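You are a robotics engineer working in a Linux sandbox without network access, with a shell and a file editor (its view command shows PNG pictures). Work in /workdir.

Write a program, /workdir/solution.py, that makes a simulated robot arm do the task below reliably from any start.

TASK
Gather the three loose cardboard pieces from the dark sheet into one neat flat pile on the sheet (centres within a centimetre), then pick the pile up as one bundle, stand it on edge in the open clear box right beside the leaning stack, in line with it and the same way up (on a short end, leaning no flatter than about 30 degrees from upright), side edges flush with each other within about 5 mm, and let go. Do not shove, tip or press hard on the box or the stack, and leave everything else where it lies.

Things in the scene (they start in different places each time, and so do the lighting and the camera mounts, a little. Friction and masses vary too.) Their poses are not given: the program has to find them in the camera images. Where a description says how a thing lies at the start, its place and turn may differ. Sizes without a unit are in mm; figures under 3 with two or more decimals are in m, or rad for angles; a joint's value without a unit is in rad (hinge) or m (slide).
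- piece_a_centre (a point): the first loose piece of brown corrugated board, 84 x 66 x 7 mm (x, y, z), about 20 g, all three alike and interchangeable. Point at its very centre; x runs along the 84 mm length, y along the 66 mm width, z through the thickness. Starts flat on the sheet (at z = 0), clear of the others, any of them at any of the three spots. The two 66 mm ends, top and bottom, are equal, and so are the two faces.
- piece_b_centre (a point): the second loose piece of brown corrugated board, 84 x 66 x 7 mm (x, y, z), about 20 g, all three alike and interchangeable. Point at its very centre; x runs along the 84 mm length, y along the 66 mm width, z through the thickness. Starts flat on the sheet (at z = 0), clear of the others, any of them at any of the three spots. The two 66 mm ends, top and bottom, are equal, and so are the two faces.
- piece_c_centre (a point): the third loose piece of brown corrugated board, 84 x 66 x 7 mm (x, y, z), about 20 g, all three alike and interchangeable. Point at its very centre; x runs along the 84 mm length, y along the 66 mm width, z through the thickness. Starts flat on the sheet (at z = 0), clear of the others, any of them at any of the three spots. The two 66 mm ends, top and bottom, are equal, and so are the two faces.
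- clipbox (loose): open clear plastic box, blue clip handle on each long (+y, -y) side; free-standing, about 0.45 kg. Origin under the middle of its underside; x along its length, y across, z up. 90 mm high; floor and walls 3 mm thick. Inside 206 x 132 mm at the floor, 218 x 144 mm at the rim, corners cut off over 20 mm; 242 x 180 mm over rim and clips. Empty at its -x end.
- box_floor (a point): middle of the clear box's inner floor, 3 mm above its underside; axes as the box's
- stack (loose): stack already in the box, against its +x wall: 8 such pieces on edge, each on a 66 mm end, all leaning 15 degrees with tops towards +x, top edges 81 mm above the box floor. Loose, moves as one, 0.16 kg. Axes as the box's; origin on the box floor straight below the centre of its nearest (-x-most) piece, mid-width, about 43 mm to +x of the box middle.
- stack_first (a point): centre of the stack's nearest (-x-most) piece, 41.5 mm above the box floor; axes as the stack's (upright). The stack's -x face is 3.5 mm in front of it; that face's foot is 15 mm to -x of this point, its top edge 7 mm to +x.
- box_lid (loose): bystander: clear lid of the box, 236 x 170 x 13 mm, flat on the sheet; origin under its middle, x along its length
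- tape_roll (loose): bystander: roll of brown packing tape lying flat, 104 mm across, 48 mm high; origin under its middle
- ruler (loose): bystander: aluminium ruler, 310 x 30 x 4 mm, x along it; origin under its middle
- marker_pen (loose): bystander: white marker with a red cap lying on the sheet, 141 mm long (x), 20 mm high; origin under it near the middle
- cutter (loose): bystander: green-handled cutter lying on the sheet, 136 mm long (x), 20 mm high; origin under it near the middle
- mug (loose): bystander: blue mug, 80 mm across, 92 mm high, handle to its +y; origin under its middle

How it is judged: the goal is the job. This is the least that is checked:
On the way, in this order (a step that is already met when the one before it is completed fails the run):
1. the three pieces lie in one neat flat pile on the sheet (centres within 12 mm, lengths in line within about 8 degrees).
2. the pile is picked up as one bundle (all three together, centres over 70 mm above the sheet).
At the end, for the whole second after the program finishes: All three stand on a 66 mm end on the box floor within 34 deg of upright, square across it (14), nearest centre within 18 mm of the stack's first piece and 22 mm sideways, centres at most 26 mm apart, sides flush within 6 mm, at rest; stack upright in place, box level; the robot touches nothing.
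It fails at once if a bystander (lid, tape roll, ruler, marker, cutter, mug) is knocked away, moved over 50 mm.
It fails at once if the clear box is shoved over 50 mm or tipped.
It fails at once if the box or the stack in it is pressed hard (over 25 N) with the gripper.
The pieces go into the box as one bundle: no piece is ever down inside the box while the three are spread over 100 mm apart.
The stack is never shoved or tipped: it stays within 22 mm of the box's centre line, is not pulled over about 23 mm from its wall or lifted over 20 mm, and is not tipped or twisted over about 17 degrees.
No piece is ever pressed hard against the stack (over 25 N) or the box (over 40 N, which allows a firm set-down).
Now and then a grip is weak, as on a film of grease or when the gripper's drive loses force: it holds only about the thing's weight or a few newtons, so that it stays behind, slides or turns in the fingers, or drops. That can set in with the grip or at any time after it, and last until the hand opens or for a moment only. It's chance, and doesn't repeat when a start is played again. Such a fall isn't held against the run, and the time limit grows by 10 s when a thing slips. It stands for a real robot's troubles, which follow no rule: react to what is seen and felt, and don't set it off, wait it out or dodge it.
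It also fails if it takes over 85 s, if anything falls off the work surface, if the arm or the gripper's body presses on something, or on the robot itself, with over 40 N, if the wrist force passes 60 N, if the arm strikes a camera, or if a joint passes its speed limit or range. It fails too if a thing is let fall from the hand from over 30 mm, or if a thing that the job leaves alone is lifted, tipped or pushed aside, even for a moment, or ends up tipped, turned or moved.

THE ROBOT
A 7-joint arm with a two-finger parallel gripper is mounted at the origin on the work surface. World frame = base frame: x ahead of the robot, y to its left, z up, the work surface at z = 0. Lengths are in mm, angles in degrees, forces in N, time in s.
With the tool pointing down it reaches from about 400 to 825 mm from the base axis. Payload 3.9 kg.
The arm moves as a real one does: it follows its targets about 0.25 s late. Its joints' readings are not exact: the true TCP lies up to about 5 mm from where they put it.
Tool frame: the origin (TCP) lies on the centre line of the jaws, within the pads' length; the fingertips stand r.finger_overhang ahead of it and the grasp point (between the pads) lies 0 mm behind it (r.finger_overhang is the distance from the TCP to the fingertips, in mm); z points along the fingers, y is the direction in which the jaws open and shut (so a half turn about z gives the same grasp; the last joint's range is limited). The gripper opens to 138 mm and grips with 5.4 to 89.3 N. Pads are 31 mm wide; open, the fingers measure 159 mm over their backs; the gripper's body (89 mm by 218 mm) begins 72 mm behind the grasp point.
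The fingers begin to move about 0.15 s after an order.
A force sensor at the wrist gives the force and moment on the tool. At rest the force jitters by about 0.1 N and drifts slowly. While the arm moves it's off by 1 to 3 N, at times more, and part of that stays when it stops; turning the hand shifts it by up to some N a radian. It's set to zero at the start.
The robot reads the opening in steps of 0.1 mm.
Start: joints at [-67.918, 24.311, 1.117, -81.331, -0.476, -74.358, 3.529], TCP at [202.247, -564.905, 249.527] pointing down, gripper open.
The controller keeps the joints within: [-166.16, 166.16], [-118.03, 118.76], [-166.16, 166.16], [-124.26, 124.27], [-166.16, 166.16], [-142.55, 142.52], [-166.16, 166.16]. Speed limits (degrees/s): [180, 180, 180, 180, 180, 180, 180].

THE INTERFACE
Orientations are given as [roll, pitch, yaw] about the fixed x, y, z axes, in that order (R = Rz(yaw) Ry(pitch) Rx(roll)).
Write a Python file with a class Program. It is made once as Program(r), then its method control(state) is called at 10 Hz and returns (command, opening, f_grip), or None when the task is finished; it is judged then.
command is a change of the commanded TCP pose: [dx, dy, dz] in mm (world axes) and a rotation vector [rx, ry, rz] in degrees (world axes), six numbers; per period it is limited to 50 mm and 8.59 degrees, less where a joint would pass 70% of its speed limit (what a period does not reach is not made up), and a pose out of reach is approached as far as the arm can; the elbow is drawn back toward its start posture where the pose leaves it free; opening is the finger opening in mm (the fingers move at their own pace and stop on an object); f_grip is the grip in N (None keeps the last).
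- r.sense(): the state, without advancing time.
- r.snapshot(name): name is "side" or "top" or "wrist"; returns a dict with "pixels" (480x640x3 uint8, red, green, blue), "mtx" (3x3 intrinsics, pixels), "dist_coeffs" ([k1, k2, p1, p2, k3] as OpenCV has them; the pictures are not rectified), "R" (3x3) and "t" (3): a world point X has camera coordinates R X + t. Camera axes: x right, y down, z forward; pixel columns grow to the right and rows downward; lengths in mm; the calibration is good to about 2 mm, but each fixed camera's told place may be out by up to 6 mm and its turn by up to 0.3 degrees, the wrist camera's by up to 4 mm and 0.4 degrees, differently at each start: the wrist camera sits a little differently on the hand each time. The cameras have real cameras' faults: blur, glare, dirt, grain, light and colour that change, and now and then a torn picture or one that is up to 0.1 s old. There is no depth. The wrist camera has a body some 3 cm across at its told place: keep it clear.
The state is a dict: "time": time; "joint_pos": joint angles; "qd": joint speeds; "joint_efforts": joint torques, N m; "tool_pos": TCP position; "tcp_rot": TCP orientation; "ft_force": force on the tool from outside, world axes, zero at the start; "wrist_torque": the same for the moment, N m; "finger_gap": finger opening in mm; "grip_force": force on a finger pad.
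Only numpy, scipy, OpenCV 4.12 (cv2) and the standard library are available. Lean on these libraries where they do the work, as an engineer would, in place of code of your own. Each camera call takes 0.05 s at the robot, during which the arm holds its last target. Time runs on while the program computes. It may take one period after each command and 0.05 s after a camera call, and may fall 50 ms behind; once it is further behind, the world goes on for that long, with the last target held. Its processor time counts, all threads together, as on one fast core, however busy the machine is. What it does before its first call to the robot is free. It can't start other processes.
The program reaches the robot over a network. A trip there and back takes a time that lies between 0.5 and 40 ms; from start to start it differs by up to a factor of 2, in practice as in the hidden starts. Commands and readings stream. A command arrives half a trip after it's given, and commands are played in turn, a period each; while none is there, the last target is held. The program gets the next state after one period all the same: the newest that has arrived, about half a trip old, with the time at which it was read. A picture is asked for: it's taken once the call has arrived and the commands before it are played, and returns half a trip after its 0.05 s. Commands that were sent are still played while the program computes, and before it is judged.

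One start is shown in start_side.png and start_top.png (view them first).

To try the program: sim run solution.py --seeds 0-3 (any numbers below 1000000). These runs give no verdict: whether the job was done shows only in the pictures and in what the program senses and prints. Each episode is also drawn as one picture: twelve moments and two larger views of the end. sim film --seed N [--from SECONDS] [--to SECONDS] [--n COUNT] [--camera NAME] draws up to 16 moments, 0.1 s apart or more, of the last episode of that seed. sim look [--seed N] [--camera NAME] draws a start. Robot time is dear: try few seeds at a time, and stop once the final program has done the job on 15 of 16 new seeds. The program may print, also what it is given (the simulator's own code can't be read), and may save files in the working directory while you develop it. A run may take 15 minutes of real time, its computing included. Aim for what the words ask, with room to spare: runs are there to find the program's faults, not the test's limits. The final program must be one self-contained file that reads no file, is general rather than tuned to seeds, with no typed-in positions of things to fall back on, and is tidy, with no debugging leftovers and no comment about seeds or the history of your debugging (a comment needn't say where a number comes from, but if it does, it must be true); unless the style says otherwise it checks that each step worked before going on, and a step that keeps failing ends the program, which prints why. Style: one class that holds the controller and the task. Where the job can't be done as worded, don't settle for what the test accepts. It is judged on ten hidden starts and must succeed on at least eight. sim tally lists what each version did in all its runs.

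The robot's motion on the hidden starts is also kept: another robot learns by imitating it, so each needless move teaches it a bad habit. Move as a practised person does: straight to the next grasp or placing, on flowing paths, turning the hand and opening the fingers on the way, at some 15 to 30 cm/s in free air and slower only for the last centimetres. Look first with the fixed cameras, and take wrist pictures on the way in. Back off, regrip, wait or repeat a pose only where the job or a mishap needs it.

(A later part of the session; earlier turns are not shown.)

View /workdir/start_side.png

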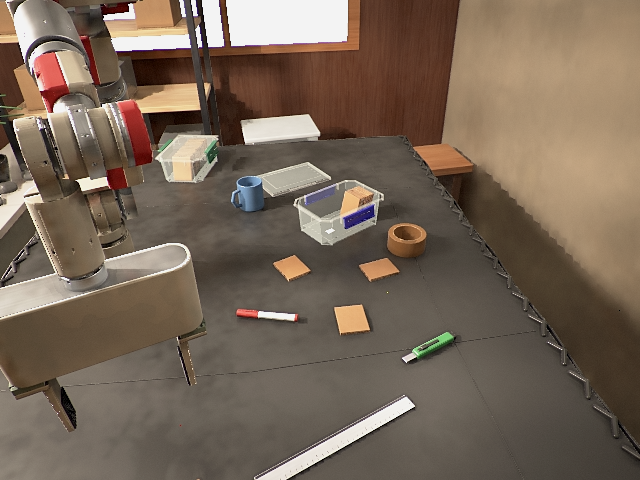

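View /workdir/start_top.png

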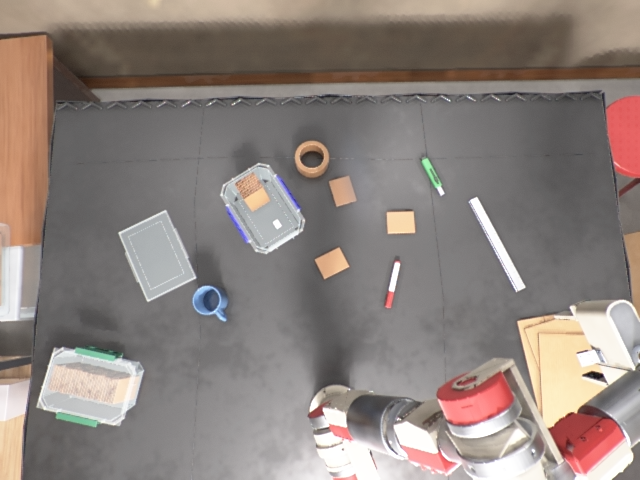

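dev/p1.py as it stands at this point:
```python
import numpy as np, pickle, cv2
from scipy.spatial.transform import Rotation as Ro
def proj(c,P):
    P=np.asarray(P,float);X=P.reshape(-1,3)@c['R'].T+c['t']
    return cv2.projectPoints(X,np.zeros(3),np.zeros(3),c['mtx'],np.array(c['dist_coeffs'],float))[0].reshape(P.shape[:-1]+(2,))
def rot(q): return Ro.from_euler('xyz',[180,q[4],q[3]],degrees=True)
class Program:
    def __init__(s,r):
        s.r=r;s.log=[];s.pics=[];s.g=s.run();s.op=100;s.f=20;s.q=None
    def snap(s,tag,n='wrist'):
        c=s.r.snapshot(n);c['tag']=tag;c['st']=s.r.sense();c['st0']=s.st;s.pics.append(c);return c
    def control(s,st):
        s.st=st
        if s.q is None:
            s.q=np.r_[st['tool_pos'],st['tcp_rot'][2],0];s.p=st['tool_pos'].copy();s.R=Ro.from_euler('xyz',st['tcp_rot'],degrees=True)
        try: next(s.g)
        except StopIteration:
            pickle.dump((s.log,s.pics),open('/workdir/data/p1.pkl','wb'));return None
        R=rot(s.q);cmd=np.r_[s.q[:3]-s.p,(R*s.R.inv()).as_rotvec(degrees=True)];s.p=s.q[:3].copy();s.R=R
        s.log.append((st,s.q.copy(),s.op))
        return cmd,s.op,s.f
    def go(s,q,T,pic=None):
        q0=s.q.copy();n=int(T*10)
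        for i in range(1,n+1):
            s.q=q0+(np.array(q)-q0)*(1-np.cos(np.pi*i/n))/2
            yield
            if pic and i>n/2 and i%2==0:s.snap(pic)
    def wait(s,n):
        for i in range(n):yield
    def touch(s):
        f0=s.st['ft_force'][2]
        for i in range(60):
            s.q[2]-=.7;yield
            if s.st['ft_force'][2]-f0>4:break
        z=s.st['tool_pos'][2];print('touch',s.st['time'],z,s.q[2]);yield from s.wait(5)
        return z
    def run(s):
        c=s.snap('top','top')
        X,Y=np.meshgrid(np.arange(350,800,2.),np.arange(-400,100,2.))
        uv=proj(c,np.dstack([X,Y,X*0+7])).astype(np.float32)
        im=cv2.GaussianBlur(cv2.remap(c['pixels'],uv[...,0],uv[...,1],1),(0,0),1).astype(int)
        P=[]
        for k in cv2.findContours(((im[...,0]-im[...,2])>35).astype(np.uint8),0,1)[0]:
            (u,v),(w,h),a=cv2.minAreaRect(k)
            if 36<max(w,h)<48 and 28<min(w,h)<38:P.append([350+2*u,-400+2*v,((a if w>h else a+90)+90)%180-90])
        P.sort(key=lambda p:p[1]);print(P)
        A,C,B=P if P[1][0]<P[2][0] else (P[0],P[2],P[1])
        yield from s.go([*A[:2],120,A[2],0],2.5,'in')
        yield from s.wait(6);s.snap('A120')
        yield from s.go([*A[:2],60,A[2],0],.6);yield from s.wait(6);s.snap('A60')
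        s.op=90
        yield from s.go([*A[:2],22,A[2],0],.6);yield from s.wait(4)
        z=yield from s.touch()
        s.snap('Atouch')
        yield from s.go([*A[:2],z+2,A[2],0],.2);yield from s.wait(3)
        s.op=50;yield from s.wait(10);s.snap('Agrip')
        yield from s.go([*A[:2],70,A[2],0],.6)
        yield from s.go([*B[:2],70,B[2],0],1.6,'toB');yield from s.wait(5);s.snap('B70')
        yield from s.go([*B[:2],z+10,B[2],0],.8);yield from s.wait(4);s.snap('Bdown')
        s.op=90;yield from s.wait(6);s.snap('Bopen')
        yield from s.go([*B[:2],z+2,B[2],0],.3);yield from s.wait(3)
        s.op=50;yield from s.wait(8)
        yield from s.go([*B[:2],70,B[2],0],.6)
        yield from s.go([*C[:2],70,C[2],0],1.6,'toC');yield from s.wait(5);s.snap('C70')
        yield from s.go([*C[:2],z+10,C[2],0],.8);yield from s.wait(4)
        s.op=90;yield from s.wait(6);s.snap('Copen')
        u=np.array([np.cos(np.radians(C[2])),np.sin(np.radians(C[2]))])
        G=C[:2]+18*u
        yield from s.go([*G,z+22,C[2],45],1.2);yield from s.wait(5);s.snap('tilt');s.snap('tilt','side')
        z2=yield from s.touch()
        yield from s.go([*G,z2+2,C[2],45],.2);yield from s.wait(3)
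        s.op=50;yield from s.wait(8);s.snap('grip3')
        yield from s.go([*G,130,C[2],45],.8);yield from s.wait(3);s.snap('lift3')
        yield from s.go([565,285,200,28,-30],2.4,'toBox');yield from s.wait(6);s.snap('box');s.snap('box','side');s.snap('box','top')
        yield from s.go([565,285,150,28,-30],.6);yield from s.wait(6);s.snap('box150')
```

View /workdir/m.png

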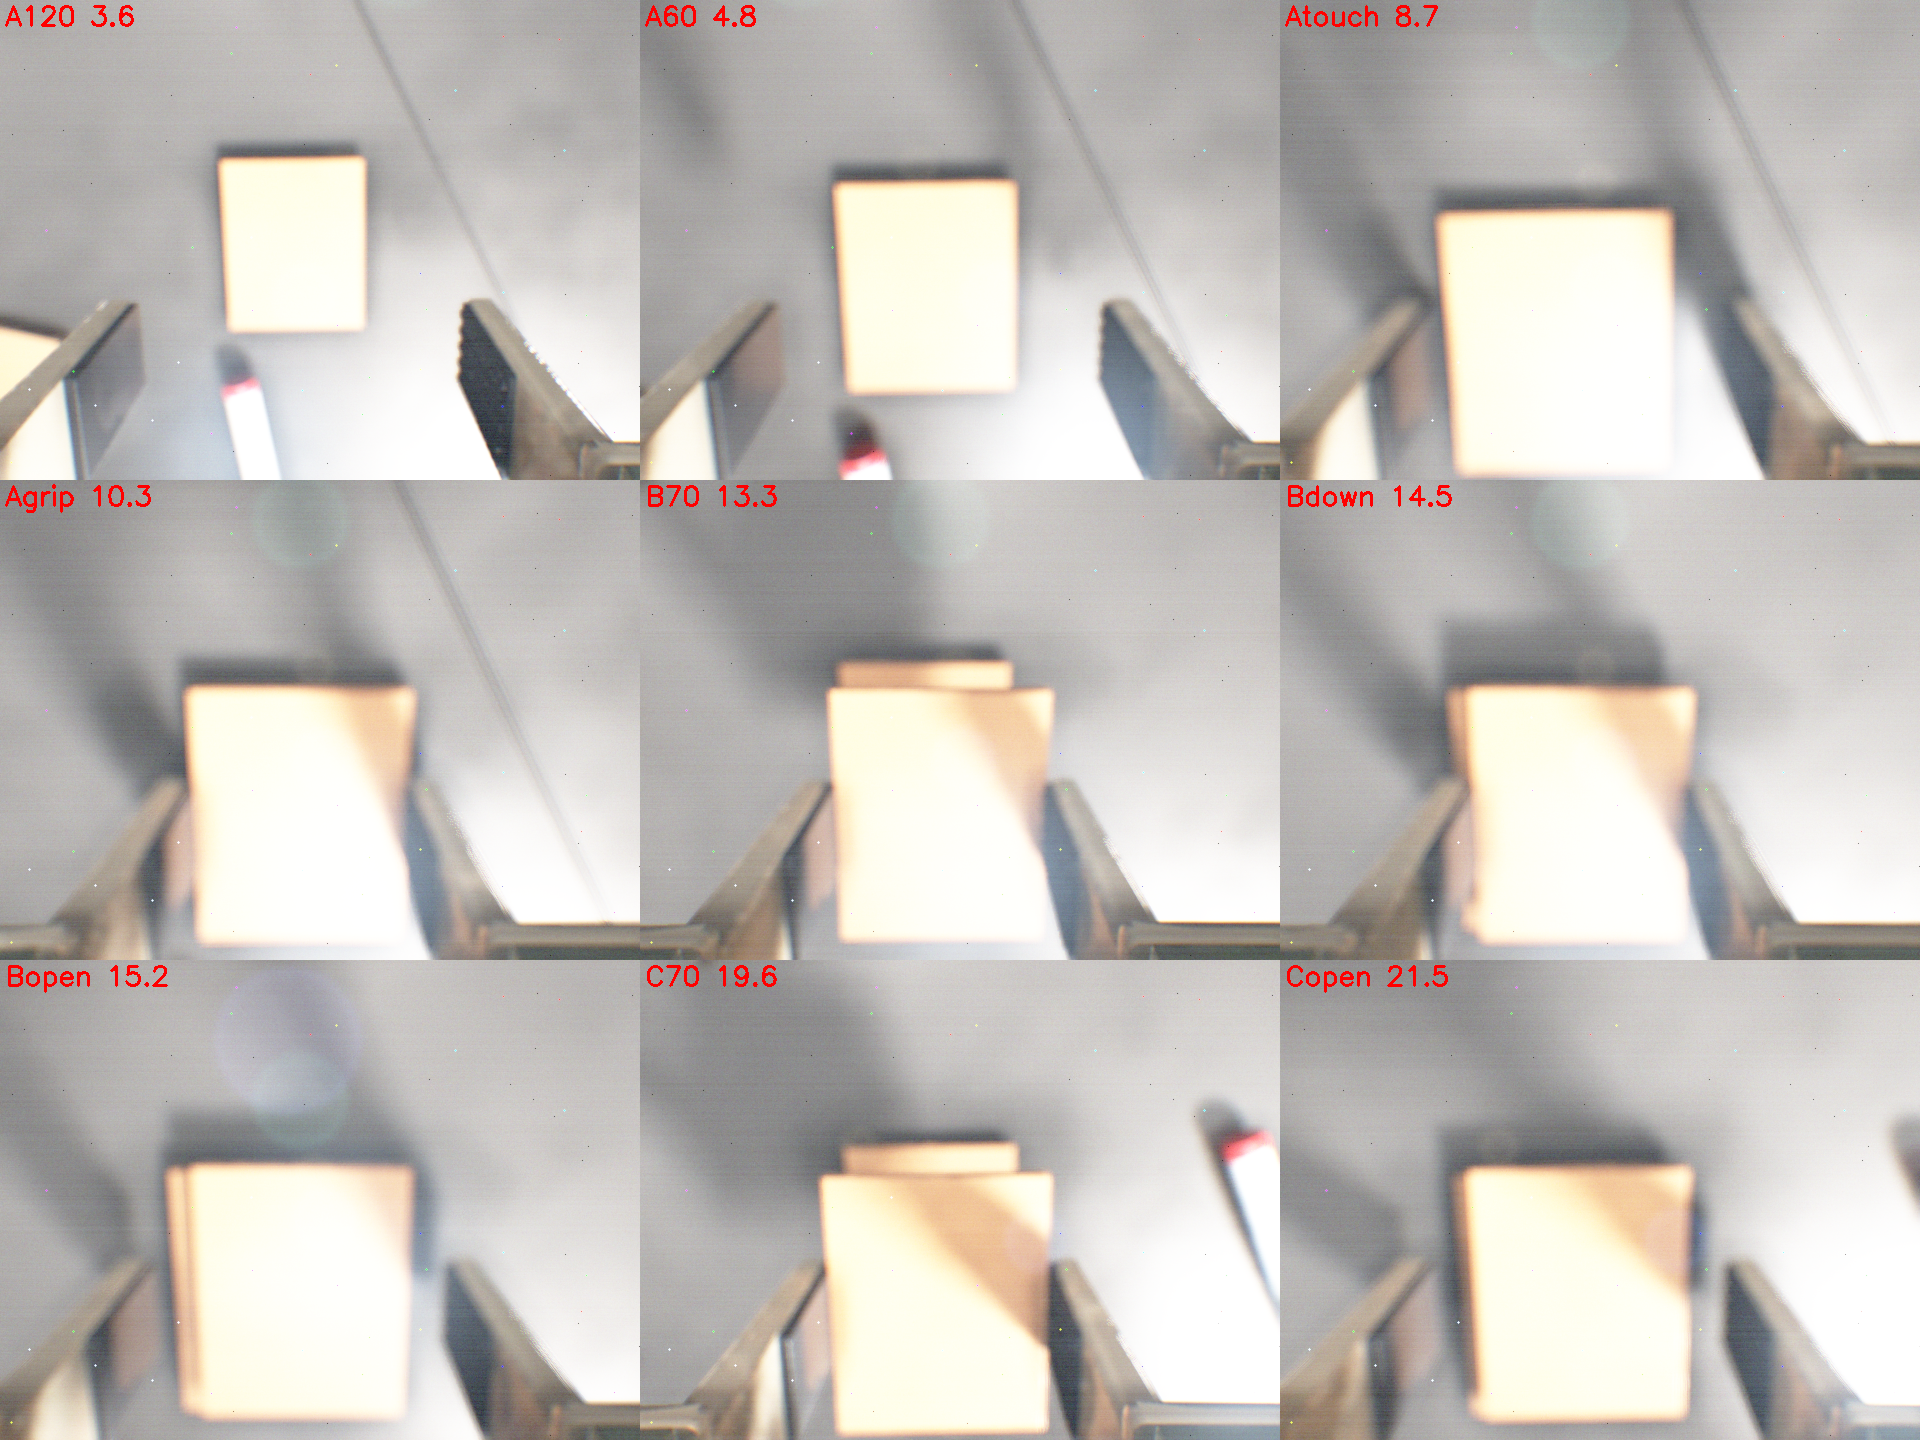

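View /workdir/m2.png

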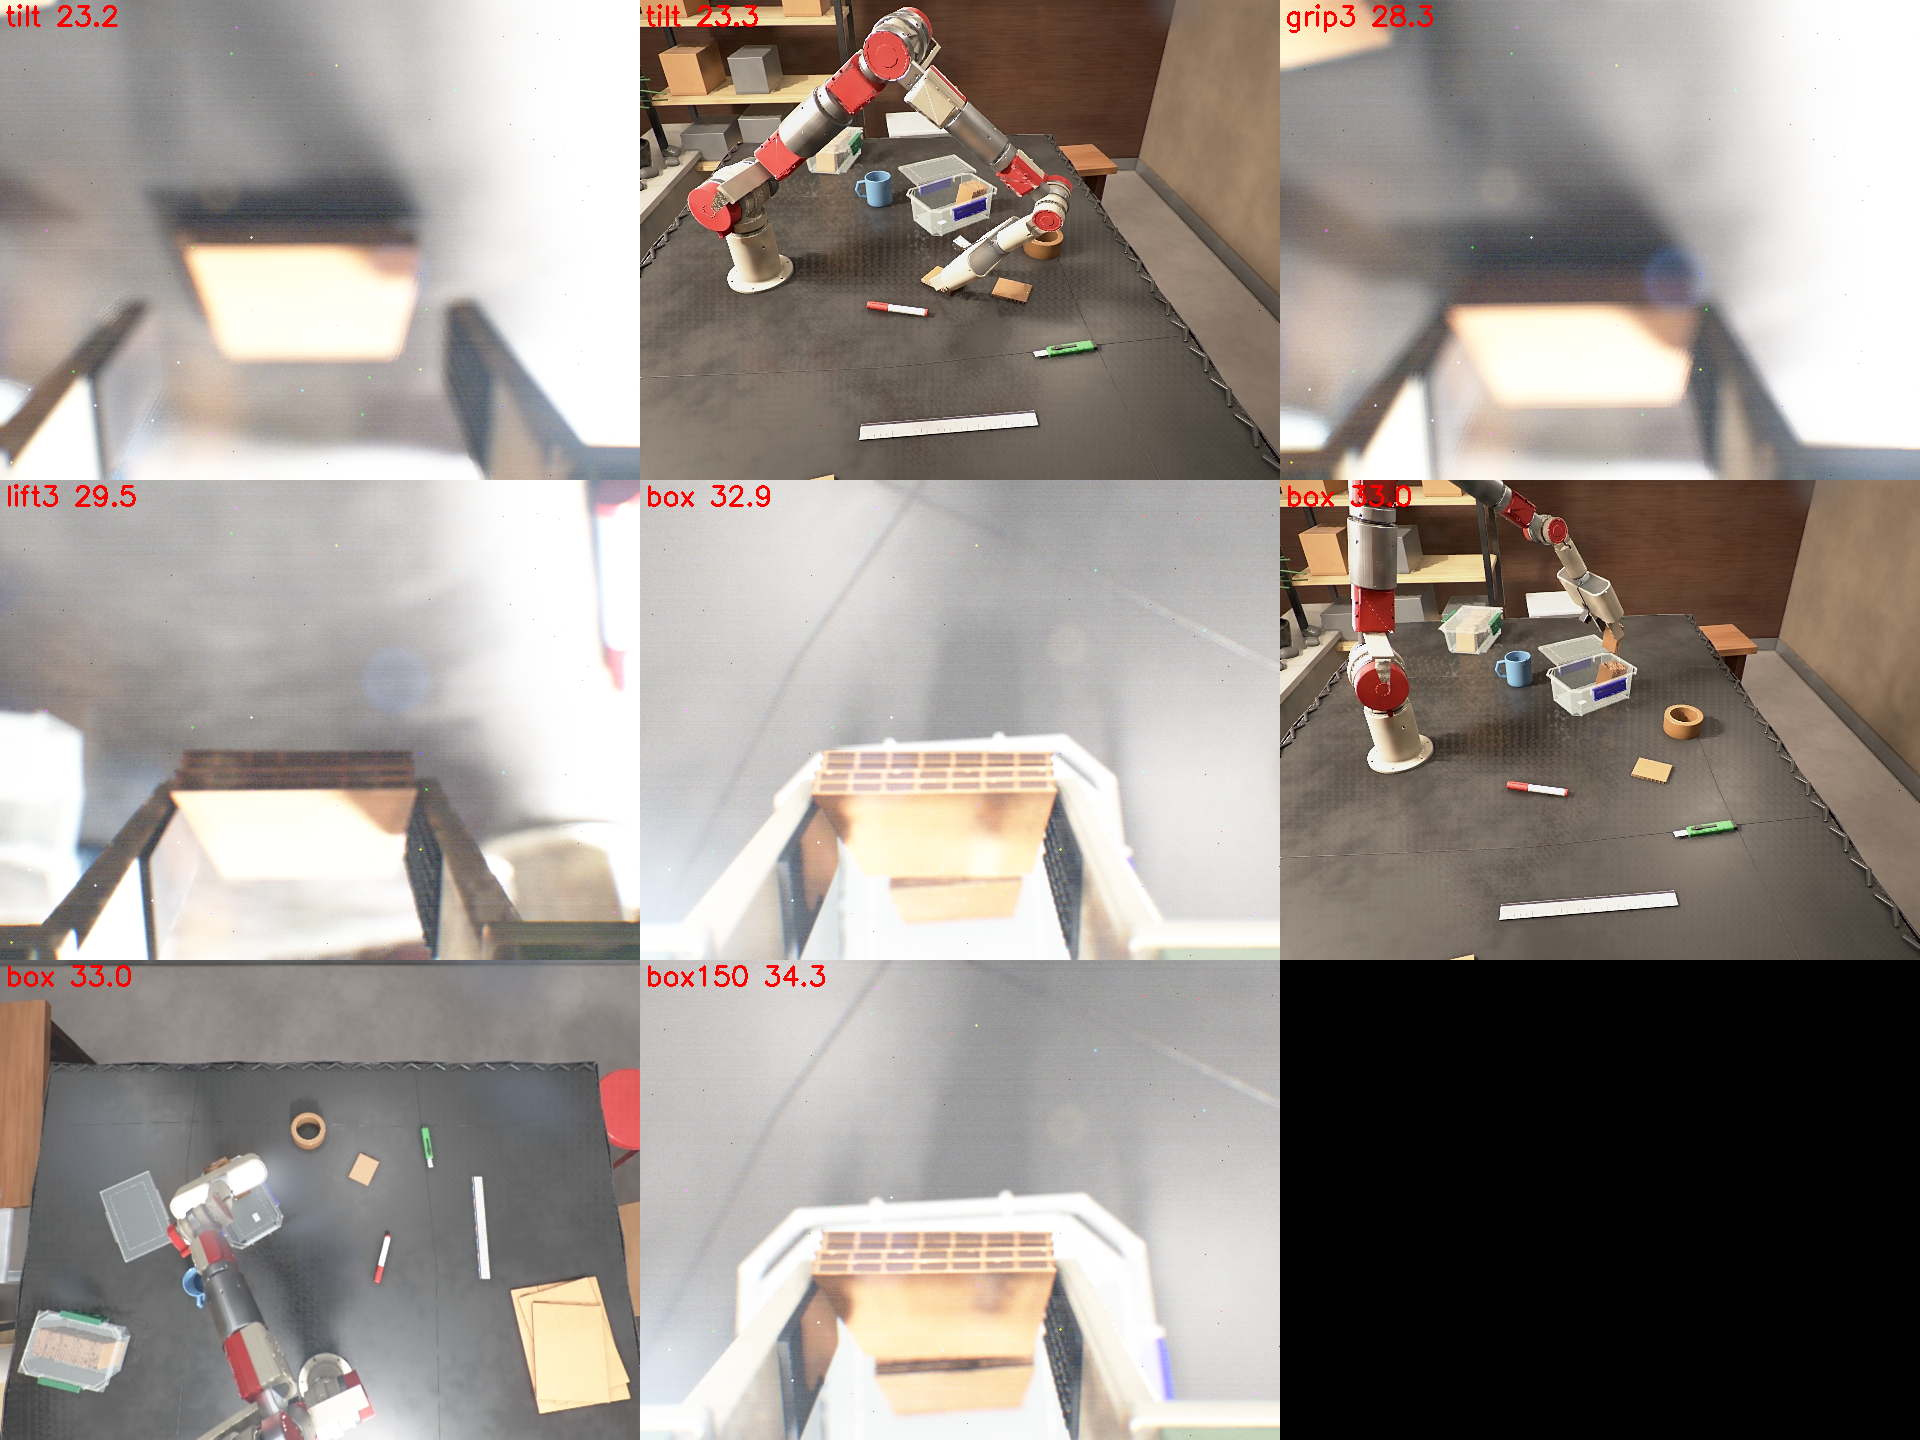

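```bash
cd /workdir; cat > dev/kin.py <<'E'
from dev.u import *
from scipy.optimize import least_squares
L,P=pickle.load(open('data/p1.pkl','rb'))
Q=np.array([s['joint_pos'] for s,_,_ in L]);T=np.array([s['tool_pos'] for s,_,_ in L]);RR=Ro.from_euler('xyz',[s['tcp_rot'] for s,_,_ in L],degrees=True)
print(Q[::15]); print(Q.min(0),Q.max(0))
import itertools
def fk(Q,sg,p):
    R=Ro.identity(len(Q));X=np.zeros((len(Q),3))
    for i in range(7):
        ax=np.array([0,0,1.] if i%2==0 else [0,1.,0])*sg[i]
        X=X+R.apply(p[i]);R=R*Ro.from_rotvec(np.outer(Q[:,i],ax),degrees=True)
    return X+R.apply(p[7]),R
for sg in itertools.product([1,-1],repeat=7):
    X,R=fk(Q[::10],sg,np.zeros((8,3)));D=R.inv()*RR[::10]
    e=(D*D[0].inv()).magnitude().max()
    if e<.05:
        print(sg,e,D[0].as_euler('xyz',degrees=True));best=sg
        f=lambda x:np.r_[(fk(Q,sg,x.reshape(8,3))[0]-T).ravel(),1e-4*x]
        o=least_squares(f,np.zeros(24));print(o.x.reshape(8,3),abs(o.fun).max())
for i in (60,120,250,-1): print(L[i][0]['tcp_rot'],L[i][1],(RR[i]*Ro.from_euler('xyz',[180,L[i][1][4],L[i][1][3]],degrees=True).inv()).as_rotvec(degrees=True))
print(fk(np.array([[-67.918, 24.311, 1.117, -81.331, -0.476, -74.358, 3.529]]),best,o.x.reshape(8,3))[0])
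E
python3 -m dev.kin; sed -n 260,330p log.txt
```

View /workdir/m3.png

```text
[[ -67.92   24.31    1.49  -81.82   -0.19  -74.15    3.55]
 [ -49.95   18.09    6.25 -100.65   -2.68  -61.07    3.2 ]
 [ -30.64   21.67    8.24 -105.41   -4.37  -53.27    4.78]
 [ -26.64   26.96    3.11 -107.77   -2.58  -45.1     3.09]
 [ -24.62   30.93    0.41 -108.92   -0.98  -39.92    1.63]
 [ -23.51   32.15   -1.1  -108.92    0.28  -38.66    0.5 ]
 [ -22.82   31.86   -2.04 -108.52    1.04  -39.4    -0.15]
 [ -22.11   27.28   -2.73 -105.98    1.21  -46.46   -0.05]
 [  -7.65   36.23    0.02  -88.87   -0.62  -54.75   19.53]
 [  -7.59   39.63    0.12  -90.66   -0.75  -49.55   19.78]
 [  -7.59   40.26    0.13  -90.97   -0.77  -48.62   19.82]
 [  -7.58   35.8     0.22  -89.4    -0.75  -54.19   20.23]
 [   0.95   22.37   -6.42 -114.42    2.81  -43.36   33.29]
 [   0.3    26.96   -5.83 -116.75    3.58  -36.44   32.71]
 [ -16.75   41.58    4.19  -92.95   10.45  -73.57   22.11]
 [ -22.44   50.13    8.86  -81.87   11.06  -89.51   22.17]
 [ -22.59   50.89    9.65  -82.23   10.49  -88.42   22.4 ]
 [ -22.86   51.35   10.05  -82.26   10.24  -88.03   22.18]
 [ -23.21   50.35   10.27  -82.39   10.23  -88.9    22.86]
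 [ -17.82   38.52   11.02  -82.69    8.86  -93.57   24.93]
 [  19.6    13.04   13.28 -110.56  -11.21  -33.27   16.54]
 [  27.37   16.85    3.74 -114.28   -8.7   -18.8    10.58]]
[ -67.92   12.72   -6.43 -116.77  -11.21  -98.58   -0.45] [ 28.92  51.38  13.97 -79.78  11.58 -17.41  33.36]
(1, 1, 1, -1, 1, -1, 1) 1.0743676739500728e-15 [  0.   0. 180.]
[[ -0.     0.   116.95]
 [  0.    32.8  116.95]
 [ -0.    32.8  250.95]
 [  0.   -28.52 250.95]
 [ -0.   -28.52 203.06]
 [  0.   -20.69 203.06]
 [  0.   -20.68 165.92]
 [ -0.    -0.   165.92]] 0.025095000236941275
[179.59  -0.24 -25.15] [ 465.9  -243.52   16.4   -24.9     0.  ] [-0.48 -0.05 -0.25]
[179.58  -0.31 -26.81] [ 625.   -114.     70.    -26.57    0.  ] [-0.51 -0.09 -0.25]
[179.69  44.76 -40.12] [473.08 -77.22  11.4  -40.24  45.  ] [-0.32 -0.04  0.33]
[179.7  -30.31  27.75] [565. 285. 150.  28. -30.] [-0.08 -0.39 -0.4 ]
[[ 202.25 -564.91  249.53]]
27.38 [473.08 -77.22  20.03 -40.24  45.  ] [-3.91 -4.02 -2.04] [ 1.96 -2.8   9.9 ] 90 90.0 4.2
27.48 [473.08 -77.22  20.03 -40.24  45.  ] [-3.96 -3.98 -2.01] [ 1.92 -2.57  8.85] 50 90.0 3.7
27.57 [473.08 -77.22  20.03 -40.24  45.  ] [-4.   -3.94 -1.99] [ 2.02 -2.53  8.21] 50 90.0 3.3
27.68 [473.08 -77.22  20.03 -40.24  45.  ] [-3.44 -2.39 -1.87] [ 1.48 -0.21  4.04] 50 85.6 1.0
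27.77 [473.08 -77.22  20.03 -40.24  45.  ] [-3.72 -1.   -1.74] [-0.13  0.41  1.34] 50 65.8 20.0
27.88 [473.08 -77.22  20.03 -40.24  45.  ] [-4.53 -2.81 -0.81] [-1.64 -1.37  1.02] 50 65.8 19.9
27.98 [473.08 -77.22  20.03 -40.24  45.  ] [-4.   -1.81  0.96] [-1.51 -0.49  0.91] 50 65.8 19.9
28.07 [473.08 -77.22  20.03 -40.24  45.  ] [-3.36 -1.38  2.24] [-0.98 -0.48  1.48] 50 65.8 19.9
28.18 [473.08 -77.22  20.03 -40.24  45.  ] [-4.22 -2.82  2.91] [-1.31 -0.53  0.85] 50 65.8 19.9
28.27 [473.08 -77.22  24.22 -40.24  45.  ] [-4.36 -4.13 -0.91] [-1.34 -0.51  1.05] 50 65.8 19.9
28.43 [473.08 -77.22  36.14 -40.24  45.  ] [ -4.48  -5.2  -12.49] [-1.12 -0.45  1.01] 50 65.8 19.9
28.53 [473.08 -77.22  53.97 -40.24  45.  ] [ -4.7   -5.56 -29.23] [-0.96 -0.71  0.73] 50 65.8 19.9
28.63 [473.08 -77.22  75.02 -40.24  45.  ] [ -5.26  -5.69 -45.78] [-0.81 -0.44  0.23] 50 65.8 19.9
28.73 [473.08 -77.22  96.06 -40.24  45.  ] [ -6.37  -5.59 -57.17] [-1.42 -0.26  0.15] 50 65.8 19.9
28.83 [473.08 -77.22 113.9  -40.24  45.  ] [ -7.76  -5.35 -60.4 ] [-2.04 -1.24  0.15] 50 65.8 19.9
28.93 [473.08 -77.22 125.81 -40.24  45.  ] [ -6.14  -5.43 -54.04] [-0.52 -0.32  1.11] 50 65.8 19.9
29.03 [473.08 -77.22 130.   -40.24  45.  ] [ -5.31  -5.07 -39.11] [-1.25 -0.08  1.44] 50 65.8 19.9
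29.13 [473.08 -77.22 130.   -40.24  45.  ] [ -4.79  -4.75 -22.07] [-0.18 -0.53  1.84] 50 65.8 19.9
29.23 [473.08 -77.22 130.   -40.24  45.  ] [-4.32 -4.42 -9.56] [-0.95 -1.32  1.33] 50 65.8 19.9
29.33 [473.08 -77.22 130.   -40.24  45.  ] [-4.17 -4.12 -2.49] [-0.94 -0.4   2.27] 50 65.8 19.9
29.43 [473.48 -75.67 130.3  -39.94  44.68] [-4.59 -5.48  0.44] [-1.09 -0.59  1.59] 50 65.8 19.9
29.59 [474.65 -71.05 131.19 -39.07  43.72] [-5.72 -9.99  1.47] [-1.54 -0.3   1.08] 50 65.8 19.9
29.69 [476.58 -63.44 132.66 -37.64  42.15] [ -7.5  -17.41   0.63] [-0.96 -0.6   0.42] 50 65.8 19.9
29.79 [479.24 -52.96 134.69 -35.67  39.98] [-10.02 -27.85   0.3 ] [-1.9   0.62  1.17] 50 65.8 19.9
29.89 [482.58 -39.8  137.23 -33.19  37.25] [-10.76 -41.24  -1.08] [-0.55 -1.98  0.85] 50 65.8 19.9
29.99 [486.54 -24.18 140.25 -30.24  34.02] [-12.78 -47.35  -3.1 ] [-0.88  0.28  0.06] 50 65.8 19.9
30.09 [491.06  -6.37 143.69 -26.89  30.33] [-15.32 -54.25  -5.06] [-1.52 -1.17  1.01] 50 65.8 19.9
30.19 [496.06  13.33 147.5  -23.18  26.25] [-17.53 -61.32  -6.68] [-1.58 -1.37  0.92] 50 65.8 19.9
30.29 [501.45  34.58 151.61 -19.17  21.85] [-19.26 -68.02  -7.95] [-0.96 -0.68  0.53] 50 65.8 19.9
30.39 [507.15  57.01 155.94 -14.95  17.21] [-20.71 -73.71  -9.04] [-0.89 -0.62  0.23] 50 65.8 19.9
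30.49 [513.04  80.25 160.43 -10.57  12.39] [-21.88 -78.25  -9.91] [-1.71 -0.12  0.45] 50 65.8 19.9
30.59 [519.04 103.89 165.    -6.12   7.5 ] [-22.76 -81.45 -10.55] [-1.16 -1.44  0.14] 50 65.8 19.9
30.69 [525.04 127.53 169.57  -1.66   2.61] [-23.75 -81.12 -10.89] [-3.19  0.68  0.73] 50 65.8 19.9
30.79 [530.94 150.76 174.06   2.71  -2.21] [-24.31 -80.38 -11.13] [-3.08  0.04  0.84] 50 65.8 19.9
30.89 [536.63 173.2  178.39   6.94  -6.85] [-25.04 -76.39 -11.07] [-2.85 -1.41 -0.15] 50 65.8 19.9
31.05 [542.02 194.44 182.5   10.94 -11.25] [-23.82 -55.38  -7.86] [-3.7   1.43 -0.15] 50 65.8 19.9
31.15 [547.02 214.14 186.31  14.65 -15.33] [-24.06 -60.8   -8.41] [-2.81 -1.56 -0.8 ] 50 65.8 19.9
31.31 [551.54 231.95 189.75  18.01 -19.02] [-24.37 -51.05  -6.38] [-2.14 -0.95 -1.47] 50 65.8 19.9
31.41 [555.5  247.57 192.77  20.95 -22.25] [-24.97 -49.21  -6.41] [-3.11 -2.32 -0.3 ] 50 65.8 19.9
31.57 [558.84 260.74 195.31  23.43 -24.98] [-23.04 -35.51  -4.03] [-3.37 -2.13 -0.52] 50 65.8 19.9
31.68 [561.5  271.21 197.34  25.4  -27.15] [-23.31 -31.71  -3.66] [-2.56 -1.61 -1.16] 50 65.8 19.9
31.83 [563.43 278.83 198.81  26.84 -28.72] [-21.04 -20.45  -1.54] [-2.71 -0.72 -1.34] 50 65.8 19.9
31.93 [564.61 283.45 199.7   27.71 -29.68] [-19.99 -15.83  -0.6 ] [-3.31 -2.67 -1.74] 50 65.8 19.9
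32.10 [565. 285. 200.  28. -30.] [-17.22  -3.94   1.83] [-3.   -1.83 -1.57] 50 65.8 19.9
32.20 [565. 285. 200.  28. -30.] [-14.05  -0.18   3.21] [-2.95 -1.4  -1.56] 50 65.8 19.9
32.36 [565. 285. 200.  28. -30.] [-8.51 -1.38  4.68] [-2.71 -2.19 -1.67] 50 65.8 19.9
32.46 [565. 285. 200.  28. -30.] [-6.39 -2.38  5.53] [-2.94 -2.12 -1.44] 50 65.8 19.9
32.56 [565. 285. 200.  28. -30.] [-5.25 -3.28  6.2 ] [-2.58 -2.29 -1.43] 50 65.8 19.9
32.66 [565. 285. 200.  28. -30.] [-5.07 -4.04  5.73] [-2.22 -2.52 -1.33] 50 65.8 19.9
32.76 [565. 285. 200.  28. -30.] [-5.57 -4.79  3.99] [-2.79 -2.28 -0.83] 50 65.8 19.9
32.86 [565.   285.   196.65  28.   -30.  ] [-6.23 -5.3   5.69] [-3.06 -2.19 -1.61] 50 65.8 19.9
33.12 [565.  285.  187.5  28.  -30. ] [-5.32 -4.69 14.83] [-2.72 -1.78 -1.37] 50 65.8 19.9
33.23 [565. 285. 175.  28. -30.] [-4.59 -4.25 27.16] [-2.28 -2.18 -1.21] 50 65.8 19.9
33.33 [565.  285.  162.5  28.  -30. ] [-3.04 -3.43 37.67] [-2.41 -2.39 -1.27] 50 65.8 19.9
33.42 [565.   285.   153.35  28.   -30.  ] [ 0.28 -1.35 43.13] [-1.61 -1.83  0.41] 50 65.8 19.9
33.52 [565. 285. 150.  28. -30.] [-1.12 -1.81 35.03] [-3.3  -2.15 -1.27] 50 65.8 19.9
33.62 [565. 285. 150.  28. -30.] [-2.51 -2.73 22.91] [-2.43 -1.42 -1.78] 50 65.8 19.9
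33.73 [565. 285. 150.  28. -30.] [-3.22 -3.21 13.78] [-3.31 -1.95 -1.88] 50 65.8 19.9
33.83 [565. 285. 150.  28. -30.] [-3.36 -3.62  8.58] [-2.16 -2.5  -1.36] 50 65.8 19.9
33.92 [565. 285. 150.  28. -30.] [-3.34 -3.7   6.25] [-2.62 -2.34 -1.18] 50 65.8 19.9
34.02 [565. 285. 150.  28. -30.] [-3.55 -3.72  5.07] [-2.91 -2.52 -1.38] 50 65.8 19.9
34.12 [565. 285. 150.  28. -30.] [-3.98 -3.94  4.21] [-2.72 -2.29 -1.32] 50 65.8 19.9
```

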